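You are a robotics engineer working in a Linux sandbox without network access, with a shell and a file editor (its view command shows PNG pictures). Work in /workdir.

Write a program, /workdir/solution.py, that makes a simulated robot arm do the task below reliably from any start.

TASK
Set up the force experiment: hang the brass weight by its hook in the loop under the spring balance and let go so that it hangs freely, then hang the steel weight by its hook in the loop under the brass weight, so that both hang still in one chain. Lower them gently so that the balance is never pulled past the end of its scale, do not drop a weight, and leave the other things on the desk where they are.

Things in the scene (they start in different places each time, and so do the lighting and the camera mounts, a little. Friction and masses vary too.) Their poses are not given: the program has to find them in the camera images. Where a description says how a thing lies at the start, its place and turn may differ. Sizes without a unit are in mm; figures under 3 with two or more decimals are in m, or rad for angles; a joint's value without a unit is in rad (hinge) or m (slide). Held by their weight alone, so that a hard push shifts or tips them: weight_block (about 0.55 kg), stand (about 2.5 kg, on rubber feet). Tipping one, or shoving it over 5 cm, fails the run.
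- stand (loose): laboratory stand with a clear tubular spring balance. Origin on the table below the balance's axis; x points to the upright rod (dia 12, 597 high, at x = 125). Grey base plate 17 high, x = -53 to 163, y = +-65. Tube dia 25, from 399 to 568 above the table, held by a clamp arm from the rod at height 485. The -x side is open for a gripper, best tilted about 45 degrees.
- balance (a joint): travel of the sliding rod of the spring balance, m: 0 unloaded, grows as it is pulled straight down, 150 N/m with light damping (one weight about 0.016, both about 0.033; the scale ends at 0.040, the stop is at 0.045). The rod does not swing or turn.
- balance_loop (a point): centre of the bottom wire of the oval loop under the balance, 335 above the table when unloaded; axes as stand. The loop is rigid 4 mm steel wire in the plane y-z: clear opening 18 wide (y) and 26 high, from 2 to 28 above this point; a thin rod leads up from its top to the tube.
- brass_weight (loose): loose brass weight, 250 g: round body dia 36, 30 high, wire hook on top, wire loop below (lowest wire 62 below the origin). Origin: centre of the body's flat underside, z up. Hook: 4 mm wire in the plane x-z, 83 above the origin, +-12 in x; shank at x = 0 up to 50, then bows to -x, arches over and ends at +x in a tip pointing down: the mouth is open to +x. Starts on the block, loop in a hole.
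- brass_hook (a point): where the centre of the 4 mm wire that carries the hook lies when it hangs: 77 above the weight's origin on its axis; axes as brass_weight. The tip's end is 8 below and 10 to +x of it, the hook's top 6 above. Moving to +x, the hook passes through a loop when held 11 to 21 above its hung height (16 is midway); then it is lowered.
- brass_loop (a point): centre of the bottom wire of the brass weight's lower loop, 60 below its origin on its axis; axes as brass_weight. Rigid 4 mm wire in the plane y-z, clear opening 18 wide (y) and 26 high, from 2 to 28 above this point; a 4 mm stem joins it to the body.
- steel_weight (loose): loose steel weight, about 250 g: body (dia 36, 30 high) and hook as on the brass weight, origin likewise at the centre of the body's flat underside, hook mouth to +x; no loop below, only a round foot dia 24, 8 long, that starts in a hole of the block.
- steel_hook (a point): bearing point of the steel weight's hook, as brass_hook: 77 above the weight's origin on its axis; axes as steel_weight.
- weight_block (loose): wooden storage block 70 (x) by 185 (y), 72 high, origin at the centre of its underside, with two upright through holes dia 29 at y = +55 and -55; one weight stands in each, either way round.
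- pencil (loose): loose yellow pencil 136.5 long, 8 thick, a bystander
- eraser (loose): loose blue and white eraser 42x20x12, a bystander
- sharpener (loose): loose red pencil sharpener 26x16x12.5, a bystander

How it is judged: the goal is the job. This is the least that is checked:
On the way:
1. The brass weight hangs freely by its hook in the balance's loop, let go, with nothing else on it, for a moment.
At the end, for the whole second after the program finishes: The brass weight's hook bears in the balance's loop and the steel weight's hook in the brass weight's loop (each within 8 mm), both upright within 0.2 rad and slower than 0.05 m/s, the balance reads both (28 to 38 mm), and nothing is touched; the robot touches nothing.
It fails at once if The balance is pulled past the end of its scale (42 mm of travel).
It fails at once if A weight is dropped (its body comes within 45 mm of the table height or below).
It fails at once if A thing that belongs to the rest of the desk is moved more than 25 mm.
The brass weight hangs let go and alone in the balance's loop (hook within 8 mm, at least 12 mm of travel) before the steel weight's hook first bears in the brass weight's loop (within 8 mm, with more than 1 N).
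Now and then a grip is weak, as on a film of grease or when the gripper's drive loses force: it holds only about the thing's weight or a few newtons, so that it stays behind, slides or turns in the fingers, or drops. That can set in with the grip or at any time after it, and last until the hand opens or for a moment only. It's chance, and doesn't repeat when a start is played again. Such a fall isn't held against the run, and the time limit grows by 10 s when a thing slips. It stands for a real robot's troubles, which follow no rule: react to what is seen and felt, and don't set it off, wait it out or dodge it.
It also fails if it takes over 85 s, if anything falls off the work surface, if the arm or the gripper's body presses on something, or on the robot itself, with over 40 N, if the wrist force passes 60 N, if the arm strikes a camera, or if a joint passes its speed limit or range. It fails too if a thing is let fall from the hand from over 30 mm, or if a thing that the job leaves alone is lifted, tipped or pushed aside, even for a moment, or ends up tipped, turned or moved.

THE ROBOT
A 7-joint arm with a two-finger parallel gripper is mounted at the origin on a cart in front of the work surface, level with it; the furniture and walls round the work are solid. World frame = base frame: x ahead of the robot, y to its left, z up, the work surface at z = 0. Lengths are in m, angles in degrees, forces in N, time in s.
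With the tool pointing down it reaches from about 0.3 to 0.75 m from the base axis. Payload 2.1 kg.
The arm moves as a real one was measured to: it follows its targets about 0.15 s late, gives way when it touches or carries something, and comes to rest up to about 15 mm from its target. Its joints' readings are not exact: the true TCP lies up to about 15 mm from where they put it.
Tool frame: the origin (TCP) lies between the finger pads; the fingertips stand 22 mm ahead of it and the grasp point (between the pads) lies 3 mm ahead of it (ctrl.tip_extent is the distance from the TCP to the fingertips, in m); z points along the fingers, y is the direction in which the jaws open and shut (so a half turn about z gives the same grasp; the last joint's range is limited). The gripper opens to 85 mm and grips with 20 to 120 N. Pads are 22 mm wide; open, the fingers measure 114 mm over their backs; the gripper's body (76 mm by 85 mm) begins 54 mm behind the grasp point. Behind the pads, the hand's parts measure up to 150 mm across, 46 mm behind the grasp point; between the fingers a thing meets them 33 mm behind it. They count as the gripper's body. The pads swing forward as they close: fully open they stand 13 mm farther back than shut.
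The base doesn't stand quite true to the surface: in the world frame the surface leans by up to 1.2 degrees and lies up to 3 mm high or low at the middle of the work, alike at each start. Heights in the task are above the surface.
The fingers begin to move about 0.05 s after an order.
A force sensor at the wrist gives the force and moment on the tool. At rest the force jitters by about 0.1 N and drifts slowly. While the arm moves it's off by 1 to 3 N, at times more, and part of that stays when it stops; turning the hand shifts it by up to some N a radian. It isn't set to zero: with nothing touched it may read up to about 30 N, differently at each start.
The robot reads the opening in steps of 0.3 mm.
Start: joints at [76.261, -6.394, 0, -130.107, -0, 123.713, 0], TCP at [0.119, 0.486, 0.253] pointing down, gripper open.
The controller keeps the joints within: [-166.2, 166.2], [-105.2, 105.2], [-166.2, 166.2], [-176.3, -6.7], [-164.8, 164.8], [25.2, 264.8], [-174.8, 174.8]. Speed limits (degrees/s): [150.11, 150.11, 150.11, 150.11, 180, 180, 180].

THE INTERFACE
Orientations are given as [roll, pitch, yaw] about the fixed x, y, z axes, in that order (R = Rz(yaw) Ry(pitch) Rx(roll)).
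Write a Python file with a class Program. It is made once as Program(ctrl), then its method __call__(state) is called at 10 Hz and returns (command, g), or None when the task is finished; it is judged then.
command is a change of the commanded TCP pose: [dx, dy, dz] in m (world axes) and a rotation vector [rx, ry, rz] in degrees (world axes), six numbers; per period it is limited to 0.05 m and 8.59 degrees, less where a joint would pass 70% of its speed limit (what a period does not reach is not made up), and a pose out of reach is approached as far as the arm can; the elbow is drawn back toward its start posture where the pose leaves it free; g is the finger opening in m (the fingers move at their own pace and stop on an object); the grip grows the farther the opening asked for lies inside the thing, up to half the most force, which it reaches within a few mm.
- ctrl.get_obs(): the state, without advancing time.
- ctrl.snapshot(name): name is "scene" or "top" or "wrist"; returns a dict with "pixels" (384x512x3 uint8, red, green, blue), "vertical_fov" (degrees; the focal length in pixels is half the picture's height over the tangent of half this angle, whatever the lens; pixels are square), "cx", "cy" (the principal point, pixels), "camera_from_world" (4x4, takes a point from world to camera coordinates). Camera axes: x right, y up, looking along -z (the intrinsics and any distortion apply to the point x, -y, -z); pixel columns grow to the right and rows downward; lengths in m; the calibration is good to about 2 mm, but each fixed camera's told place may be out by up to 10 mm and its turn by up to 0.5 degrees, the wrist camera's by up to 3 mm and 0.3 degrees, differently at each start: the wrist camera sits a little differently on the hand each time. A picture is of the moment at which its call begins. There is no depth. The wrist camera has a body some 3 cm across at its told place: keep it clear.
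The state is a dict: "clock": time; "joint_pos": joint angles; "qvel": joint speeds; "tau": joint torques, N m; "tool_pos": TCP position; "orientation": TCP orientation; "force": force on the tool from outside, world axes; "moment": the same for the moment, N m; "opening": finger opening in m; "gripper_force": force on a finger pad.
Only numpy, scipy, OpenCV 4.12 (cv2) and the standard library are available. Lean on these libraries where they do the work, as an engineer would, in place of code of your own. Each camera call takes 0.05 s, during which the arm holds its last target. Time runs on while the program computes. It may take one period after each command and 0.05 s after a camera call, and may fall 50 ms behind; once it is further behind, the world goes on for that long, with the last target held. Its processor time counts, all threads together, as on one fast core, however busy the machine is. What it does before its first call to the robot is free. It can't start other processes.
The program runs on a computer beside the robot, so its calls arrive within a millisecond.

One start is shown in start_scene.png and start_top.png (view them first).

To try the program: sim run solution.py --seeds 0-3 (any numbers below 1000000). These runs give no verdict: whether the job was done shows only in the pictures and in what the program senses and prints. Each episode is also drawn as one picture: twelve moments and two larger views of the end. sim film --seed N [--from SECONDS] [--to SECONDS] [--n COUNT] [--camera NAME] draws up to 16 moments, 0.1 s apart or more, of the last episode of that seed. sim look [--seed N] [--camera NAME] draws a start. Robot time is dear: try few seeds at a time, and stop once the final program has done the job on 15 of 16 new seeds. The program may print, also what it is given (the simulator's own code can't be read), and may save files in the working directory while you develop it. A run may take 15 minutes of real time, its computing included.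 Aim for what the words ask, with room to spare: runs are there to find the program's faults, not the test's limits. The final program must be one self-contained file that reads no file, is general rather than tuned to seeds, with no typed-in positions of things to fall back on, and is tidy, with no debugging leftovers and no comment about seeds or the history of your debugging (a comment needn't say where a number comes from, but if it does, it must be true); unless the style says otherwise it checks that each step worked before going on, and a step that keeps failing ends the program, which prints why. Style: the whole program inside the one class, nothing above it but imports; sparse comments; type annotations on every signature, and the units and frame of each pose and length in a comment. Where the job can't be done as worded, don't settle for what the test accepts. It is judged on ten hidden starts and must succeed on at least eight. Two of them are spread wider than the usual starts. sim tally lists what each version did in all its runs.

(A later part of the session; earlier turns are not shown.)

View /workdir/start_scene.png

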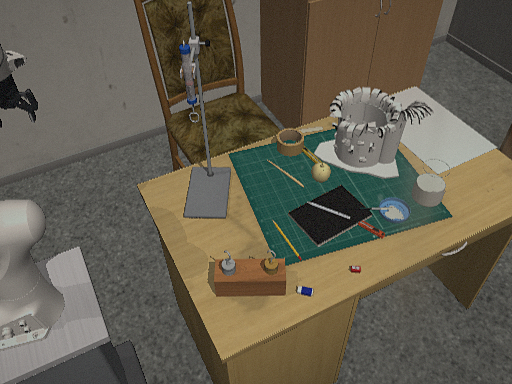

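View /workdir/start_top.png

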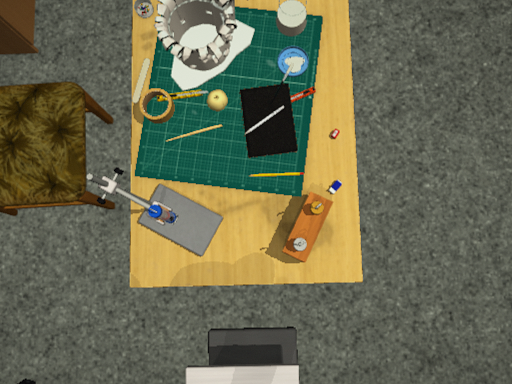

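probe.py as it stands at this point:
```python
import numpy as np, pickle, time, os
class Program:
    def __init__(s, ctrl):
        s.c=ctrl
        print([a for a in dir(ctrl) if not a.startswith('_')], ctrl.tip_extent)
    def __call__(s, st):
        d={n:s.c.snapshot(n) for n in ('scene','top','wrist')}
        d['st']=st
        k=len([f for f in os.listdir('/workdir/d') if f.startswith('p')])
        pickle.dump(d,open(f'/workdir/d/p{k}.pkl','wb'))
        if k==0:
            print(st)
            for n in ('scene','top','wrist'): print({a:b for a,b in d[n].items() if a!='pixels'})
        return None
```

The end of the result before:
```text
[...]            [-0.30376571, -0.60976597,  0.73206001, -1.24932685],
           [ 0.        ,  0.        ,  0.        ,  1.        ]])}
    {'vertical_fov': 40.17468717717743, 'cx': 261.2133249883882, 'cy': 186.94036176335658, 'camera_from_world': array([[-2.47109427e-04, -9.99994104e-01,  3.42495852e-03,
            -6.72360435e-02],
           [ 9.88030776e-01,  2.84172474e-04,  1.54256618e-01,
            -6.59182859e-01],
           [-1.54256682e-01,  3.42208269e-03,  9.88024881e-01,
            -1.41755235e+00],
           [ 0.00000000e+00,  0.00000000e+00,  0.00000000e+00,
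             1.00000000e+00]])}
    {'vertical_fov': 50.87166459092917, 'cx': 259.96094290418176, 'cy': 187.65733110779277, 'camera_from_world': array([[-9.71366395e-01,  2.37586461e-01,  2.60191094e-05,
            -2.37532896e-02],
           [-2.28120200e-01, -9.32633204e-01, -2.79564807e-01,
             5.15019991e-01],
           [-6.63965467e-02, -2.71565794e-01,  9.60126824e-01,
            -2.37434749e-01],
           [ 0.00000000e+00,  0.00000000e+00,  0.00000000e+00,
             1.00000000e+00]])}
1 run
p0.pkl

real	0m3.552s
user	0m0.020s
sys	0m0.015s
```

```bash
cd /workdir; sim run probe.py --seeds 1-11 | grep -v peaks | grep seed; cat > a.py <<'E'
import pickle,numpy as np,cv2
from scipy.spatial.transform import Rotation as Ro
np.set_printoptions(precision=4,suppress=True)
T=[];S=[]
for k in range(12):
    d=pickle.load(open(f'd/p{k}.pkl','rb'));st=d['st']
    H=np.eye(4);H[:3,:3]=Ro.from_euler('xyz',st['orientation'],degrees=True).as_matrix();H[:3,3]=st['tool_pos']
    C=np.linalg.inv(H)@np.linalg.inv(d['wrist']['camera_from_world'])
    if k<2: print(C)
    print(C[:3,3],C[:3,2],d['wrist']['vertical_fov'],np.linalg.inv(d['scene']['camera_from_world'])[:3,3],np.linalg.inv(d['top']['camera_from_world'])[:3,3])
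    T.append(d['top']['pixels']);S.append(d['scene']['pixels'])
for n,A in(('t',T),('s',S)):
    cv2.imwrite(n+'.png',np.vstack([np.hstack(A[i*4:i*4+4]) for i in range(3)])[...,::-1])
E
python3 a.py
```

View /workdir/t.png

View /workdir/s.png

```text
seed 1: ran (1.45 s)
seed 2: ran (1.45 s)
seed 3: ran (1.45 s)
seed 4: ran (1.45 s)
seed 5: ran (1.45 s)
seed 6: ran (1.45 s)
seed 7: ran (1.45 s)
seed 8: ran (1.45 s)
seed 9: ran (1.45 s)
seed 10: ran (1.45 s)
seed 11: ran (1.45 s)
[[ 0.0001 -0.9588 -0.284  -0.0723]
 [-1.     -0.0001  0.     -0.0237]
 [-0.      0.284  -0.9588 -0.1207]
 [ 0.      0.      0.      1.    ]]
[-0.0723 -0.0237 -0.1207] [-0.284   0.     -0.9588] 50.87166459092917 [ 0.233  -0.8422  1.1018] [ 0.4326 -0.0622  1.5025]
[[ 0.0001 -0.9588 -0.284  -0.0723]
 [-1.     -0.0001  0.     -0.0237]
 [-0.      0.284  -0.9588 -0.1207]
 [ 0.      0.      0.      1.    ]]
[-0.0723 -0.0237 -0.1207] [-0.284   0.     -0.9588] 50.87166459092917 [ 0.227  -0.8392  1.1063] [ 0.4168 -0.0808  1.528 ]
[-0.0723 -0.0237 -0.1207] [-0.284  -0.     -0.9588] 50.87166459092917 [ 0.2378 -0.8267  1.111 ] [ 0.4317 -0.081   1.5223]
[-0.0723 -0.0237 -0.1207] [-0.284   0.     -0.9588] 50.87166459092917 [ 0.251  -0.8226  1.1009] [ 0.4276 -0.0714  1.4948]
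[-0.0723 -0.0237 -0.1207] [-0.284  -0.     -0.9588] 50.87166459092917 [ 0.2437 -0.817   1.126 ] [ 0.4306 -0.0738  1.4897]
[-0.0723 -0.0237 -0.1207] [-0.284  -0.     -0.9588] 50.87166459092917 [ 0.2419 -0.812   1.1015] [ 0.4059 -0.0743  1.5205]
[-0.0723 -0.0237 -0.1207] [-0.284   0.     -0.9588] 50.87166459092917 [ 0.2513 -0.8109  1.1268] [ 0.4118 -0.092   1.5244]
[-0.0723 -0.0237 -0.1207] [-0.284   0.     -0.9588] 50.87166459092917 [ 0.2181 -0.8322  1.096 ] [ 0.4279 -0.0646  1.4925]
[-0.0723 -0.0237 -0.1207] [-0.284   0.     -0.9588] 50.87166459092917 [ 0.2202 -0.8203  1.1191] [ 0.4047 -0.0697  1.5163]
[-0.0723 -0.0237 -0.1207] [-0.284  -0.     -0.9588] 50.87166459092917 [ 0.2199 -0.8174  1.0994] [ 0.4187 -0.0804  1.5258]
[-0.0723 -0.0237 -0.1207] [-0.284  -0.     -0.9588] 50.87166459092917 [ 0.2194 -0.8173  1.1194] [ 0.405  -0.0759  1.494 ]
[-0.0723 -0.0237 -0.1207] [-0.284   0.     -0.9588] 50.87166459092917 [ 0.2272 -0.8078  1.1003] [ 0.406  -0.0768  1.5203]
```

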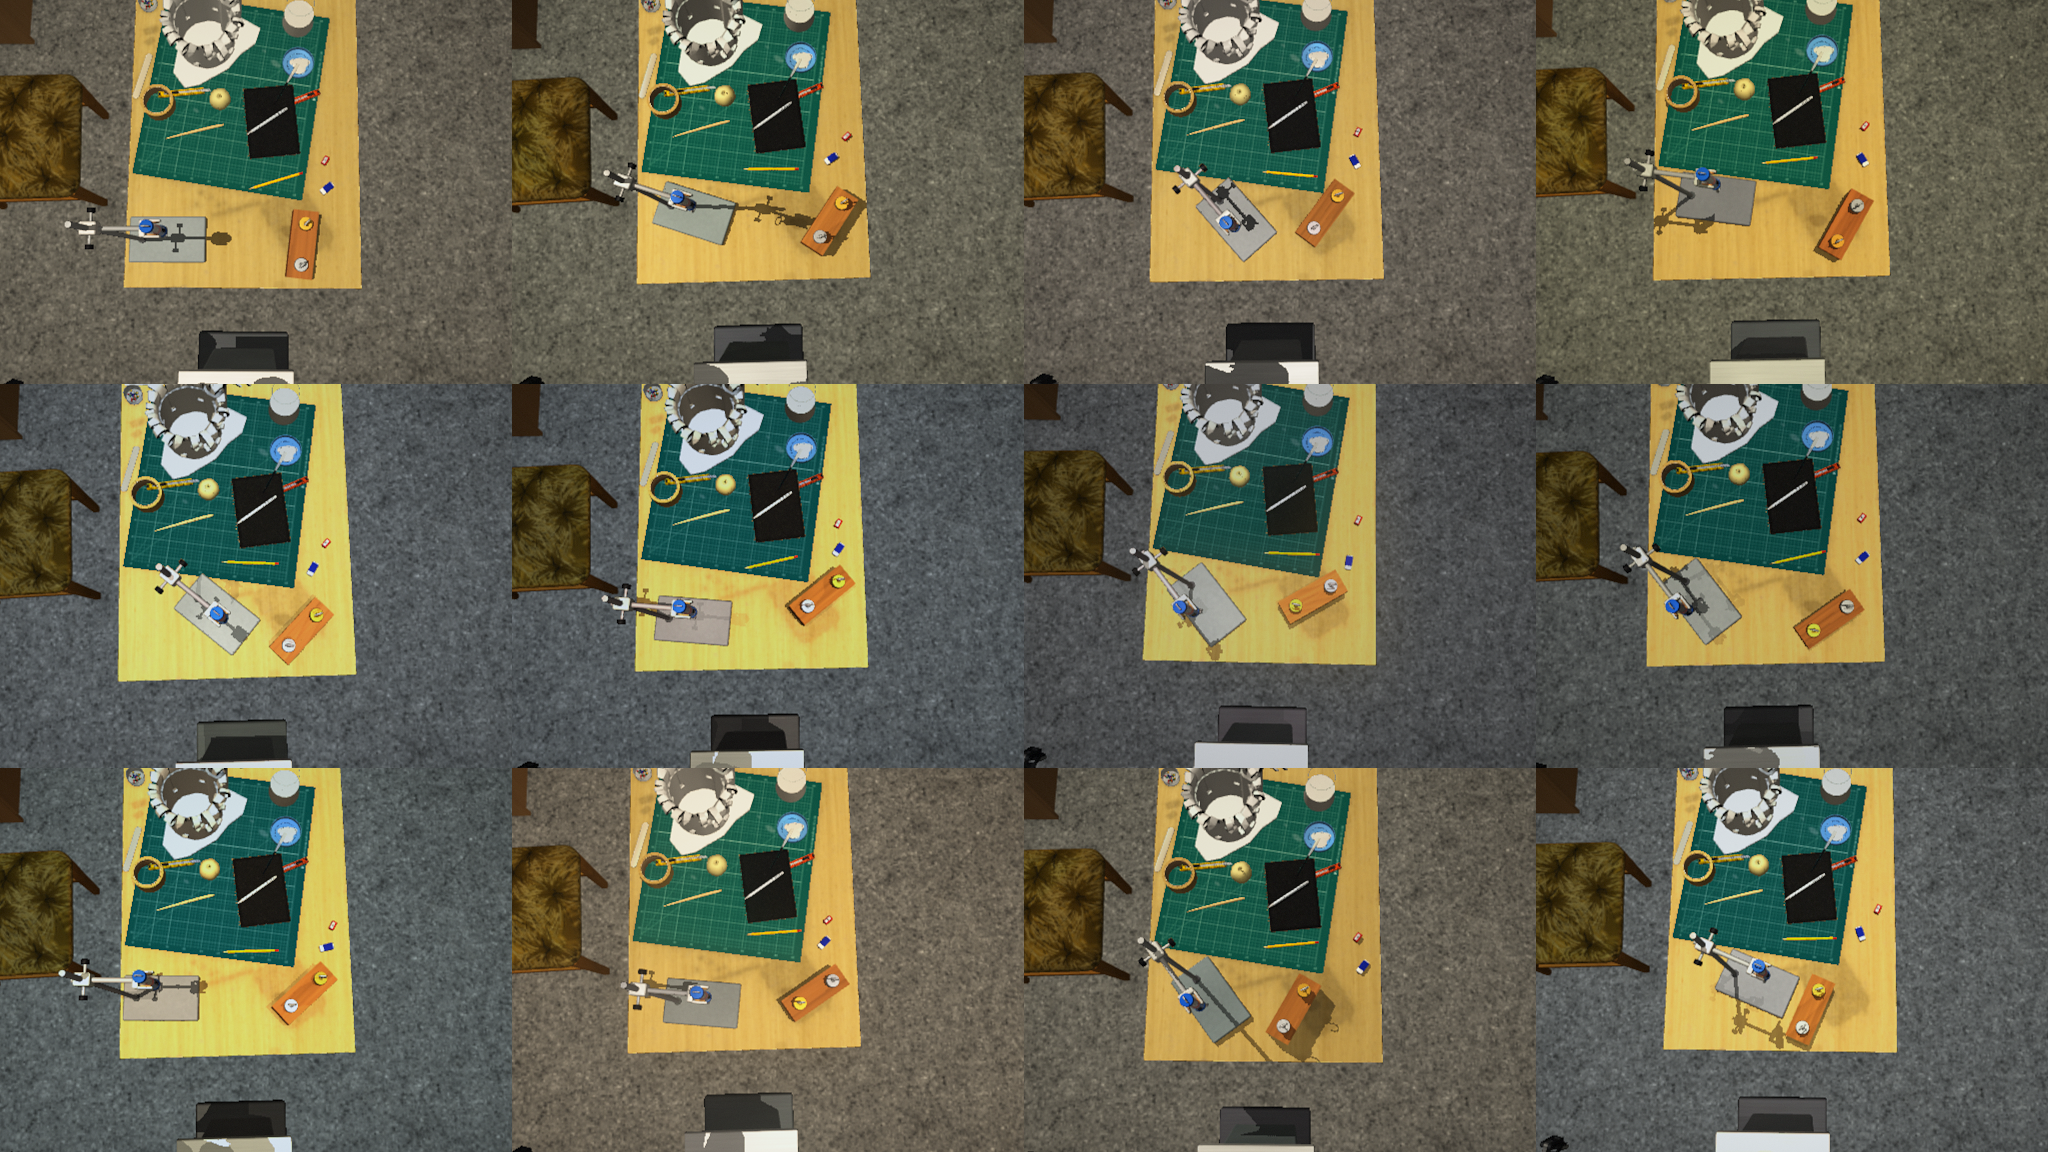

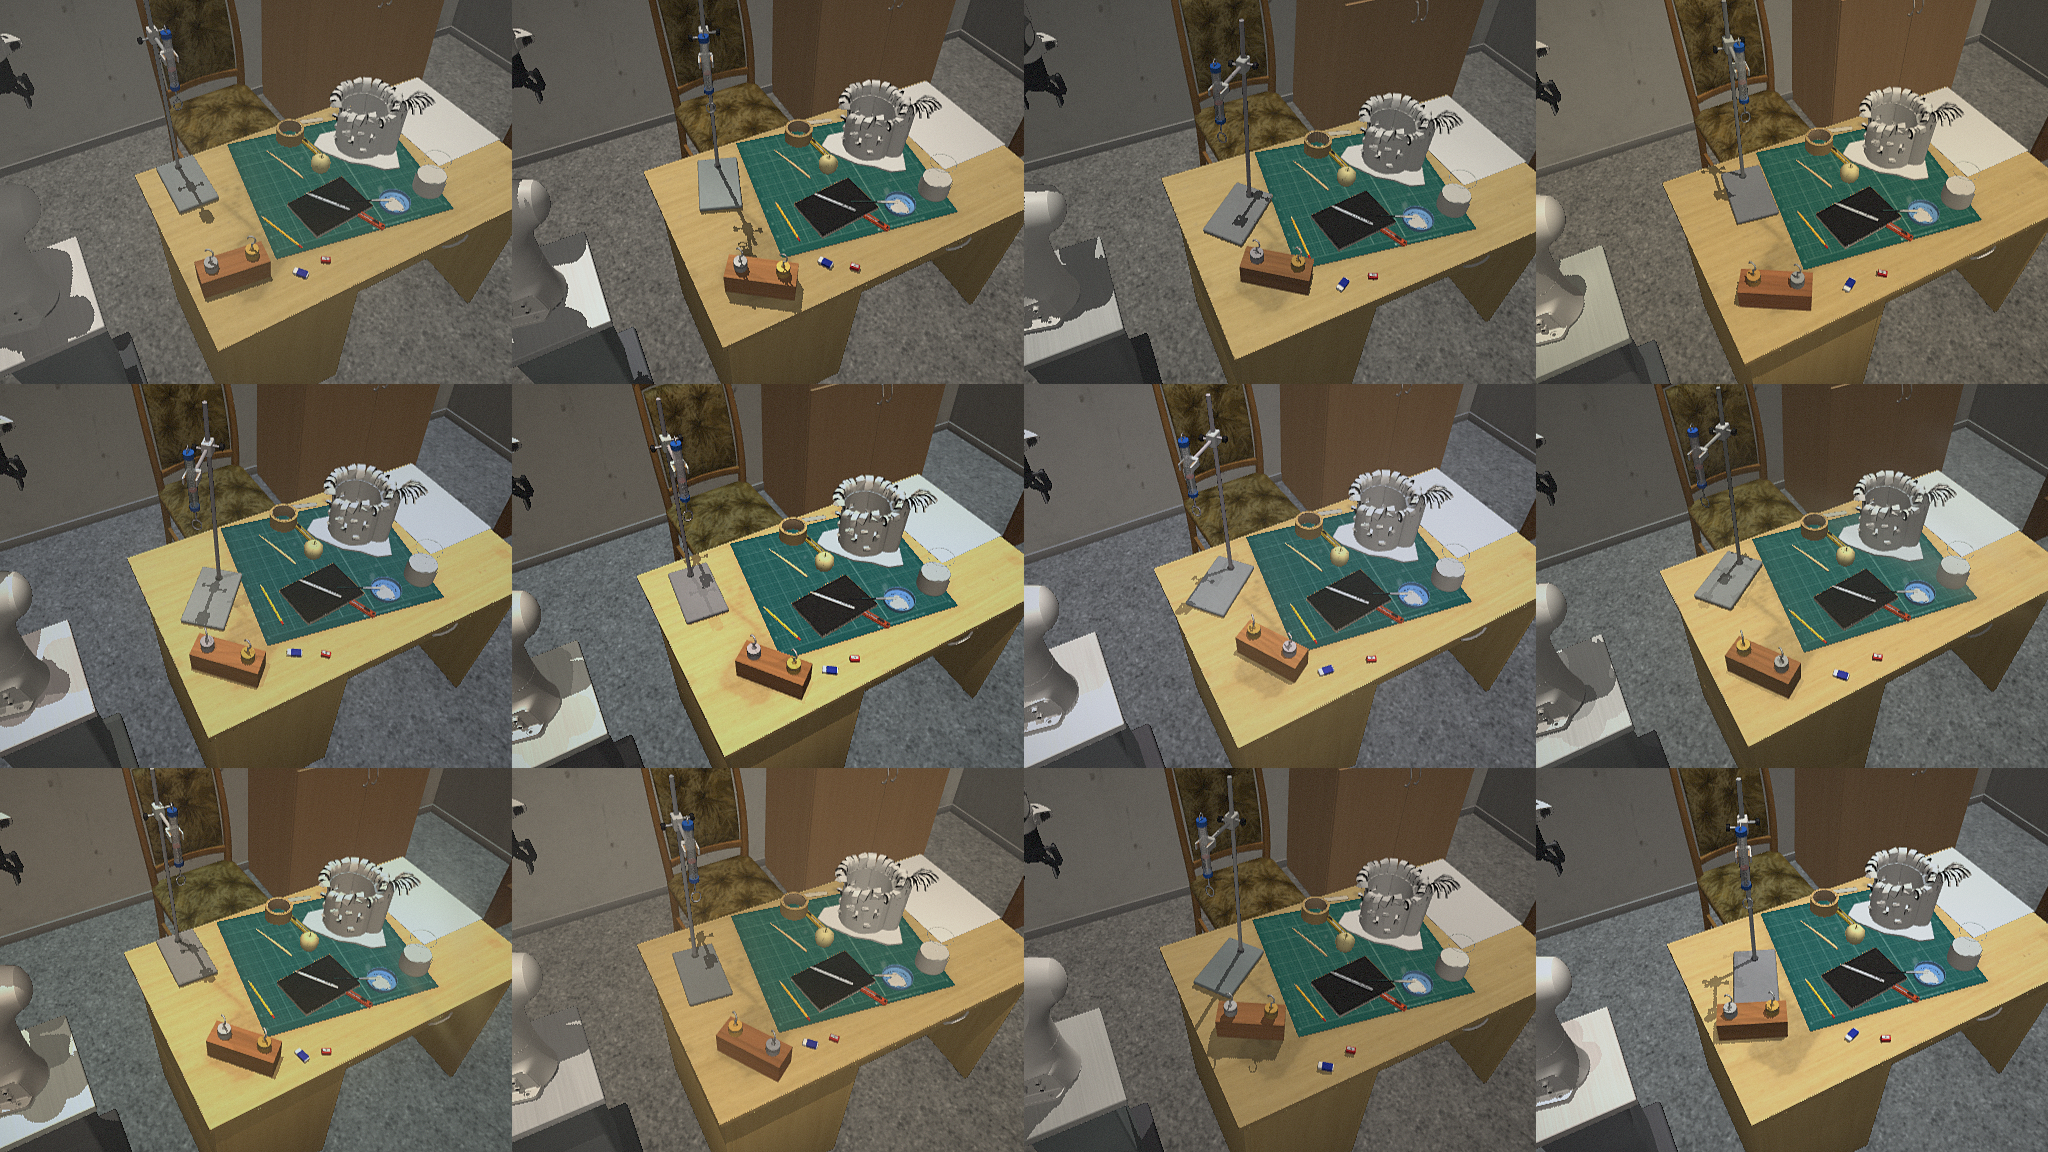

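```bash
cd /workdir; cat > a.py <<'E'
import pickle,numpy as np,cv2
c=[(303,243),(320,220),(300,213),(308,224),(301,246),(307,212),(288,214),(292,234),(304,225),(301,224),(270,243),(274,243)]
c2=[(232,265),(250,270),(252,265),(238,280),(228,268),(262,278),(248,262),(227,275),(243,270),(242,272),(226,245),(215,245)]
T=[];S=[]
for k in range(12):
    d=pickle.load(open(f'd/p{k}.pkl','rb'))
    x,y=c[k];T.append(cv2.resize(d['top']['pixels'][y-42:y+42,x-42:x+42],None,fx=6,fy=6,interpolation=cv2.INTER_CUBIC))
    x,y=c2[k];S.append(cv2.resize(d['scene']['pixels'][y-42:y+42,x-42:x+42],None,fx=6,fy=6,interpolation=cv2.INTER_CUBIC))
for n,A in(('t',T),('s',S)):
    cv2.imwrite(n+'.png',np.vstack([np.hstack(A[i*4:i*4+4]) for i in range(3)])[...,::-1])
E
python3 a.py
```

View /workdir/t.png

View /workdir/s.png

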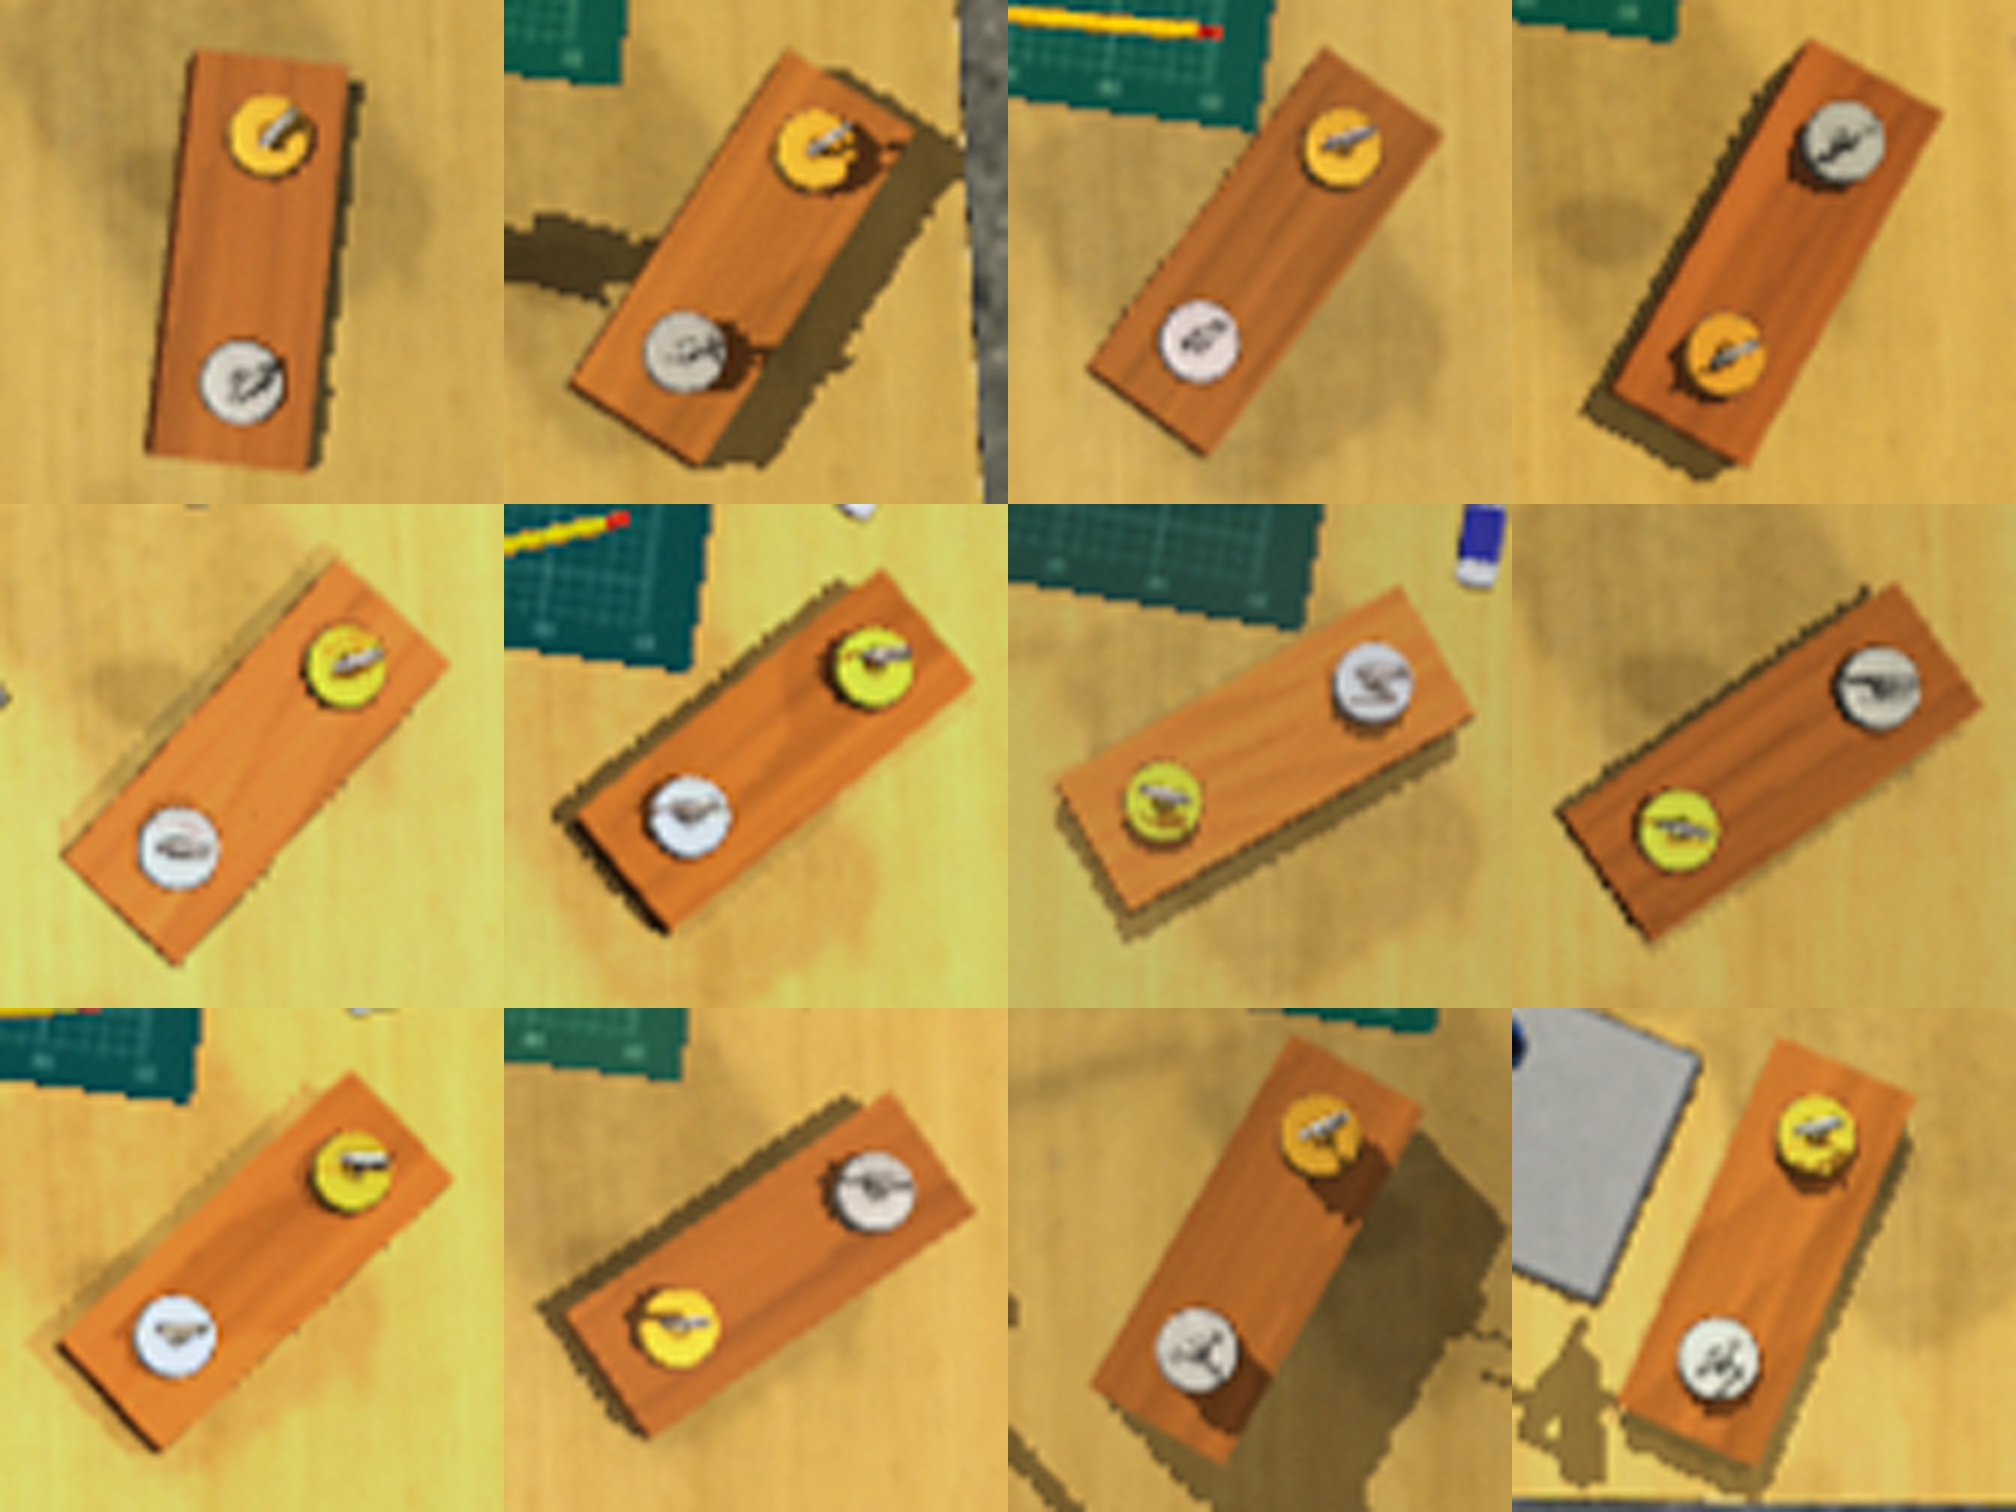

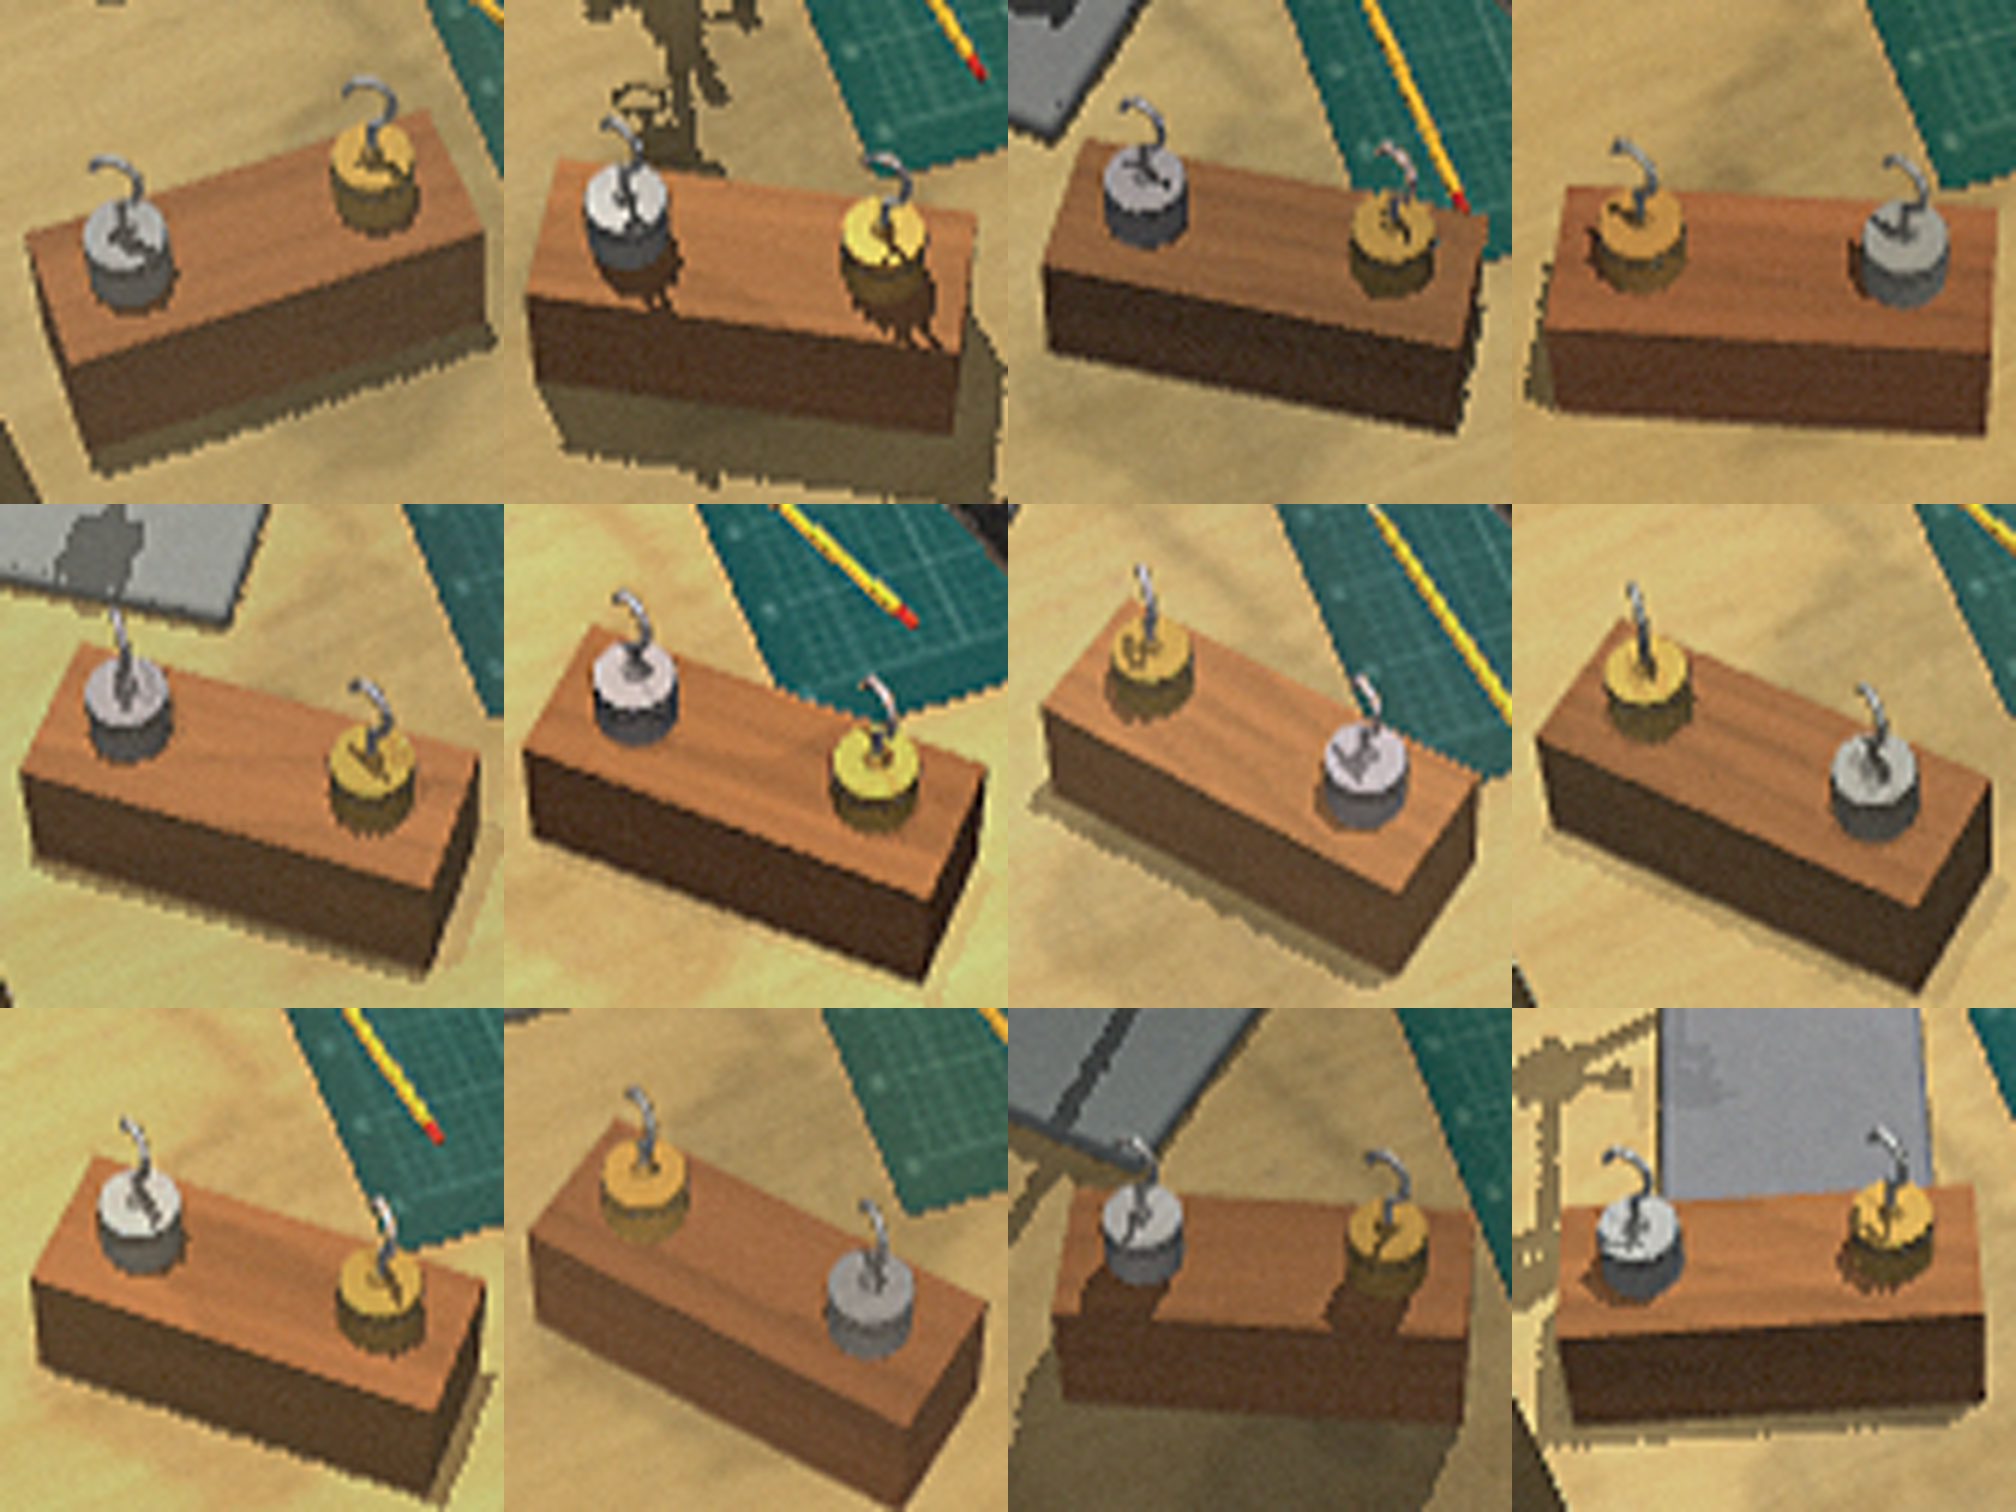

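```bash
cd /workdir; cat > kin.py <<'E'
import numpy as np
from scipy.spatial.transform import Rotation as Ro
np.set_printoptions(precision=3,suppress=True,linewidth=160)
DH=[(0,.333,0),(0,0,-90),(0,.316,90),(.0825,0,90),(-.0825,.384,-90),(0,0,90),(.088,0,90)]
L=0.0
def frames(q):
    T=np.eye(4);F=[]
    for (a,d,al),t in zip(DH,q):
        al=np.radians(al);ca,sa,c,s=np.cos(al),np.sin(al),np.cos(t),np.sin(t)
        T=T@np.array([[c,-s,0,a],[s*ca,c*ca,-sa,-sa*d],[s*sa,c*sa,ca,ca*d],[0,0,0,1]]);F.append(T)
    return F
q0=np.radians([76.261,-6.394,0,-130.107,0,123.713,0])
if __name__=='__main__':
    import pickle
    for k in range(3):
        st=pickle.load(open(f'd/p{k}.pkl','rb'))['st']
        T=frames(np.radians(st['joint_pos']))[-1]
        H=np.eye(4);H[:3,:3]=Ro.from_euler('xyz',st['orientation'],degrees=True).as_matrix();H[:3,3]=st['tool_pos']
        print((np.linalg.inv(T)@H).round(5)*1000)
E
python3 kin.py
cat > coarse.py <<'E'
import pickle,numpy as np,cv2,time,glob
def project(v,P):
    C=v['camera_from_world'];p=np.asarray(P)@C[:3,:3].T+C[:3,3];f=192/np.tan(np.radians(v['vertical_fov'])/2)
    return np.stack([v['cx']+f*p[...,0]/-p[...,2],v['cy']-f*p[...,1]/-p[...,2]],-1)
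xs=np.arange(.2,.85,.002);ys=np.arange(-.5,.5,.002)
def plan(v,z):
    X,Y=np.meshgrid(xs,ys,indexing='ij');uv=project(v,np.stack([X,Y,X*0+z],-1)).astype(np.float32)
    return cv2.remap(v['pixels'],uv,None,cv2.INTER_LINEAR).astype(np.float32)
out=[]
for k in range(12):
    d=pickle.load(open(f'd/p{k}.pkl','rb'))
    a=plan(d['top'],.072);red=(a[...,1]<.66*a[...,0])&(a[...,2]<.8*a[...,1])&(a[...,0]>40)
    b=plan(d['top'],.565);blue=(b[...,2]>1.8*b[...,0])&(b[...,2]>1.25*b[...,1])&(b[...,2]>50)
    c=plan(d['top'],.017);grey=(c.max(2)-c.min(2))<.25*c.max(2)
    s=d['scene']['pixels'].astype(float);sb=(s[...,2]>1.8*s[...,0])&(s[...,2]>1.25*s[...,1])&(s[...,2]>40)
    out.append(np.dstack([blue,grey*.5,red])[::-1,::-1]*255)
    out[-1][:192,:256]=cv2.resize(np.dstack([sb*255.]*3),None,fx=.5,fy=.5)*.5+out[-1][:192,:256]*.5
cv2.imwrite('t.png',np.vstack([np.hstack(out[i*4:i*4+4]) for i in range(3)]))
E
python3 coarse.py
```

View /workdir/t.png

```text
[[1000.    -0.     0.     0. ]
 [  -0.  1000.    -0.    -0. ]
 [  -0.     0.  1000.   258.4]
 [   0.     0.     0.  1000. ]]
[[1000.    -0.     0.     0. ]
 [   0.  1000.    -0.    -0. ]
 [  -0.     0.  1000.   258.4]
 [   0.     0.     0.  1000. ]]
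[[1000.    -0.    -0.    -0. ]
 [   0.  1000.    -0.    -0. ]
 [   0.     0.  1000.   258.4]
 [   0.     0.     0.  1000. ]]
[ WARN:0@0.652] global loadsave.cpp:1063 imwrite_ Unsupported depth image for selected encoder is fallbacked to CV_8U.
```

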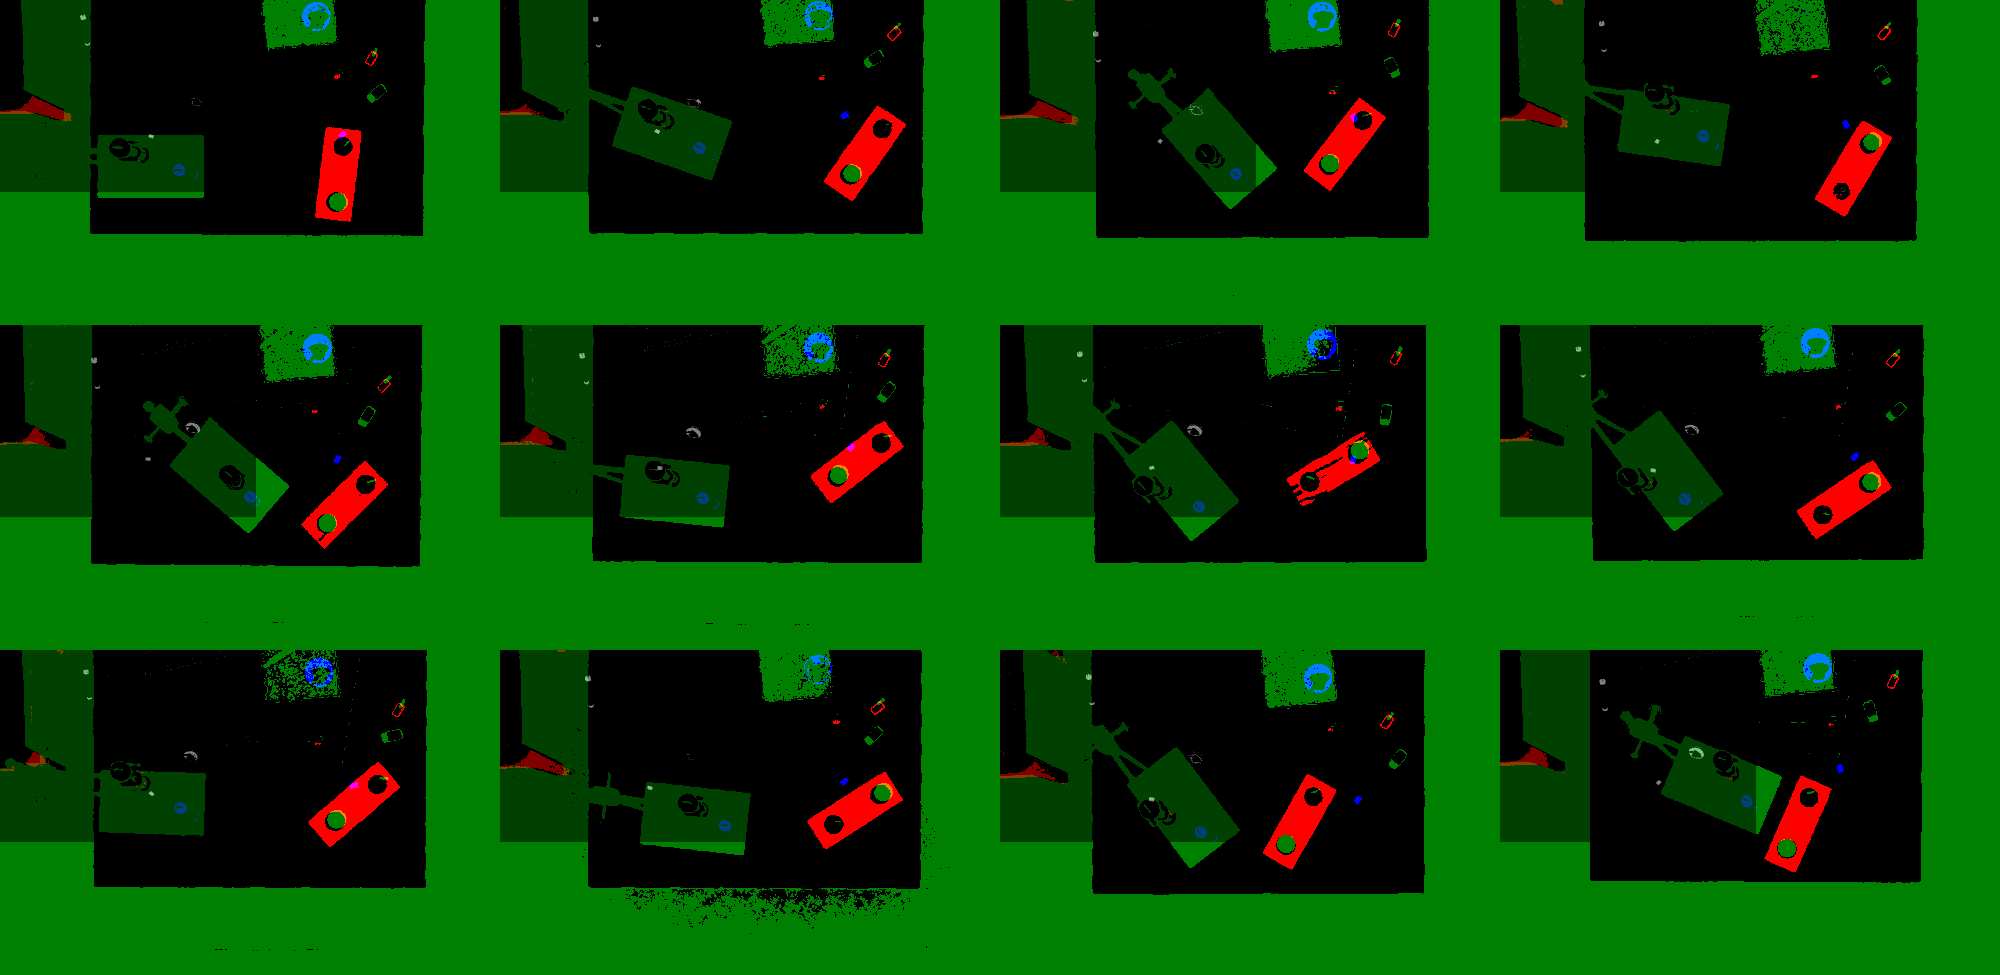

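```bash
cd /workdir; cat > ik.py <<'E'
from kin import *
def fk(q):
    F=frames(q);T=F[-1].copy();T[:3,3]+=T[:3,2]*.2584;return T,F
def tool(yaw,tilt):
    return (Ro.from_euler('z',yaw,degrees=True)*Ro.from_euler('y',-tilt,degrees=True)*Ro.from_euler('y',180,degrees=True)).as_matrix()
def step(q,p,R):
    for i in range(3):
        T,F=fk(q)
        J=np.array([np.r_[np.cross(f[:3,2],T[:3,3]-f[:3,3]),f[:3,2]] for f in F]).T
        e=np.r_[p-T[:3,3],Ro.from_matrix(R@T[:3,:3].T).as_rotvec()]
        Jp=np.linalg.pinv(J);q=q+Jp@e+(np.eye(7)-Jp@J)@(q0-q)*.05
    return q
def path(q,p,R,n=25):
    T,_=fk(q);rv=Ro.from_matrix(R@T[:3,:3].T).as_rotvec()
    for s in np.linspace(0,1,n):
        q=step(q,T[:3,3]+s*(p-T[:3,3]),Ro.from_rotvec(rv*s).as_matrix()@T[:3,:3])
    return q
if __name__=='__main__':
  print(tool(0,60))
  q=q0
  for a in (60,30,0,-30):
    q=path(q,np.array([.32*np.cos(np.radians(a)),.32*np.sin(np.radians(a)),.35]),tool(256-(76-a)*1.3,0));print(np.degrees(q))
  qm=q
  for tilt in (45,60,70):
    print(tilt)
    for p,y in [((.42,-.2,.09),135),((.58,-.26,.09),135),((.58,-.26,.09),150),((.42,-.2,.09),75),((.4,-.1,.09),75),((.58,-.2,.09),75),((.47,.15,.29),95),((.47,.15,.29),35),((.44,0,.29),35),((.44,0,.19),25),((.54,.0,.19),60),((.44,0.1,.19),100)]:
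        q=path(qm,np.array(p),tool(y,tilt));T,F=fk(q);print(p,y,np.degrees(q).round(),F[3][:3,3],F[5][:3,3])
E
python3 ik.py
```

```text
[[-0.5    0.     0.866]
 [ 0.     1.     0.   ]
 [-0.866  0.    -0.5  ]]
[  65.456  -44.236   -4.288 -147.508   -3.073  103.333    7.89 ]
[  44.338  -45.055  -11.21  -147.381   -8.111  102.753   21.97 ]
[  22.918  -46.584  -17.744 -147.143  -13.064  101.654   35.998]
[   0.927  -48.732  -23.608 -146.811  -17.802  100.076   49.862]
45
(0.42, -0.2, 0.09) 135 [ -2.  40. -34. -99.  26.  86.  -3.] [ 0.254 -0.055  0.53 ] [ 0.508 -0.282  0.335]
(0.58, -0.26, 0.09) 135 [  -5.  -26.    2. -214.  -11.  138.  -16.] [-0.064  0.008  0.653] [-0.039  0.001  0.261]
(0.58, -0.26, 0.09) 150 [-19.  74. -20. -32.  20.  58.  -3.] [ 0.298 -0.133  0.347] [ 0.651 -0.304  0.331]
(0.42, -0.2, 0.09) 75 [  -1.   27.  -44. -125.   58.  102.   23.] [ 0.196 -0.061  0.587] [ 0.354 -0.312  0.33 ]
(0.4, -0.1, 0.09) 75 [  15.   16.  -49. -141.   61.  113.   25.] [ 0.15  -0.023  0.622] [ 0.331 -0.212  0.329]
(0.58, -0.2, 0.09) 75 [ -9.  41. -29. -98.  62. 100.  38.] [ 0.251 -0.082  0.525] [ 0.493 -0.315  0.322]
(0.47, 0.15, 0.29) 95 [  37.   -9.  -37. -132.   44.  114.   63.] [ 0.045 -0.028  0.655] [ 0.405 -0.011  0.501]
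(0.47, 0.15, 0.29) 35 [  30.  -26.   -8. -158.   62.  173.  108.] [-0.049 -0.042  0.653] [0.257 0.103 0.454]
(0.44, 0, 0.29) 35 [  12.  -37.  -19. -164.   47.  156.   99.] [-0.122 -0.052  0.631] [ 0.233 -0.039  0.463]
(0.44, 0, 0.19) 25 [  48.  -26.  -46. -157.  112.  180.   40.] [-0.015 -0.105  0.642] [ 0.293 -0.005  0.42 ]
(0.54, 0.0, 0.19) 60 [  31.    4.  -44. -136.   68.  130.   56.] [ 0.101 -0.007  0.644] [ 0.403 -0.092  0.407]
(0.44, 0.1, 0.19) 100 [  34.    1.  -41. -137.   48.  112.   44.] [ 0.088 -0.005  0.647] [ 0.404 -0.046  0.418]
60
(0.42, -0.2, 0.09) 135 [-12.  52. -27. -82.  25.  67.  -1.] [ 0.28  -0.098  0.469] [ 0.548 -0.326  0.295]
(0.58, -0.26, 0.09) 135 [-3032.  -163. -3873.  -773. -6363. -2744. -2270.] [ 0.124 -0.027  0.032] [ 0.331 -0.207 -0.249]
(0.58, -0.26, 0.09) 150 [-1343.   988.  2788.  1438. -1818.  -737.   824.] [ 0.118 -0.304  0.318] [ 0.093 -0.696  0.304]
(0.42, -0.2, 0.09) 75 [ -13.   35.  -37. -118.   61.   86.   19.] [ 0.219 -0.104  0.552] [ 0.346 -0.369  0.291]
(0.4, -0.1, 0.09) 75 [   2.   26.  -43. -135.   66.   94.   17.] [ 0.197 -0.048  0.589] [ 0.328 -0.269  0.292]
(0.58, -0.2, 0.09) 75 [-19.  47. -24. -91.  67.  88.  35.] [ 0.257 -0.125  0.492] [ 0.483 -0.368  0.282]
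(0.47, 0.15, 0.29) 95 [  38.   -2.  -44. -131.   59.  102.   50.] [ 0.074 -0.016  0.651] [ 0.42  -0.051  0.468]
(0.47, 0.15, 0.29) 35 [  41.  -26.  -22. -152.  129.  171.   35.] [-0.033 -0.07   0.65 ] [0.287 0.084 0.482]
(0.44, 0, 0.29) 35 [  27.  -43.  -35. -166.   74.  164.   67.] [-0.128 -0.118  0.609] [ 0.224 -0.052  0.449]
(0.44, 0, 0.19) 25 [  35.  -25.  -45. -163.  129.  158.   16.] [-0.034 -0.096  0.643] [ 0.265 -0.054  0.392]
(0.54, 0.0, 0.19) 60 [  26.   11.  -47. -136.   83.  113.   41.] [ 0.128 -0.003  0.633] [ 0.394 -0.136  0.376]
(0.44, 0.1, 0.19) 100 [  28.   12.  -42. -132.   60.   95.   32.] [0.137 0.011 0.629] [ 0.426 -0.092  0.384]
70
(0.42, -0.2, 0.09) 135 [-18.  61. -23. -68.  25.  55.   1.] [ 0.288 -0.128  0.419] [ 0.569 -0.352  0.261]
(0.58, -0.26, 0.09) 135 [ -841. -1389.   -70.  6201.  -497. -3329. -4324.] [-0.203 -0.184  0.51 ] [ 0.164 -0.29   0.6  ]
(0.58, -0.26, 0.09) 150 [  446. -2669.  7052. -4350. -4578. -2333. -1865.] [ 0.035 -0.104  0.025] [ 0.092 -0.208 -0.349]
(0.42, -0.2, 0.09) 75 [ -21.   41.  -32. -112.   63.   77.   17.] [ 0.228 -0.135  0.525] [ 0.34  -0.4    0.257]
(0.4, -0.1, 0.09) 75 [  -7.   33.  -38. -130.   68.   83.   13.] [ 0.219 -0.076  0.563] [ 0.325 -0.301  0.259]
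(0.58, -0.2, 0.09) 75 [-26.  53. -19. -86.  70.  80.  34.] [ 0.257 -0.154  0.463] [ 0.476 -0.398  0.247]
(0.47, 0.15, 0.29) 95 [  35.    5.  -46. -130.   67.   91.   43.] [ 0.102 -0.001  0.643] [ 0.429 -0.075  0.439]
(0.47, 0.15, 0.29) 35 [  36.  -27.  -23. -157.  140.  157.   20.] [-0.042 -0.072  0.649] [0.277 0.052 0.456]
(0.44, 0, 0.29) 35 [  31.  -46.  -45. -166.   92.  161.   43.] [-0.129 -0.147  0.594] [ 0.224 -0.077  0.438]
(0.44, 0, 0.19) 25 [  37.  -25.  -55. -166.  129.  144.    8.] [-0.033 -0.11   0.639] [ 0.242 -0.079  0.36 ]
(0.54, 0.0, 0.19) 60 [  20.   16.  -44. -136.   91.  101.   34.] [ 0.155 -0.005  0.62 ] [ 0.388 -0.164  0.347]
(0.44, 0.1, 0.19) 100 [  21.   19.  -39. -129.   65.   84.   27.] [0.173 0.012 0.61 ] [ 0.438 -0.12   0.352]
```

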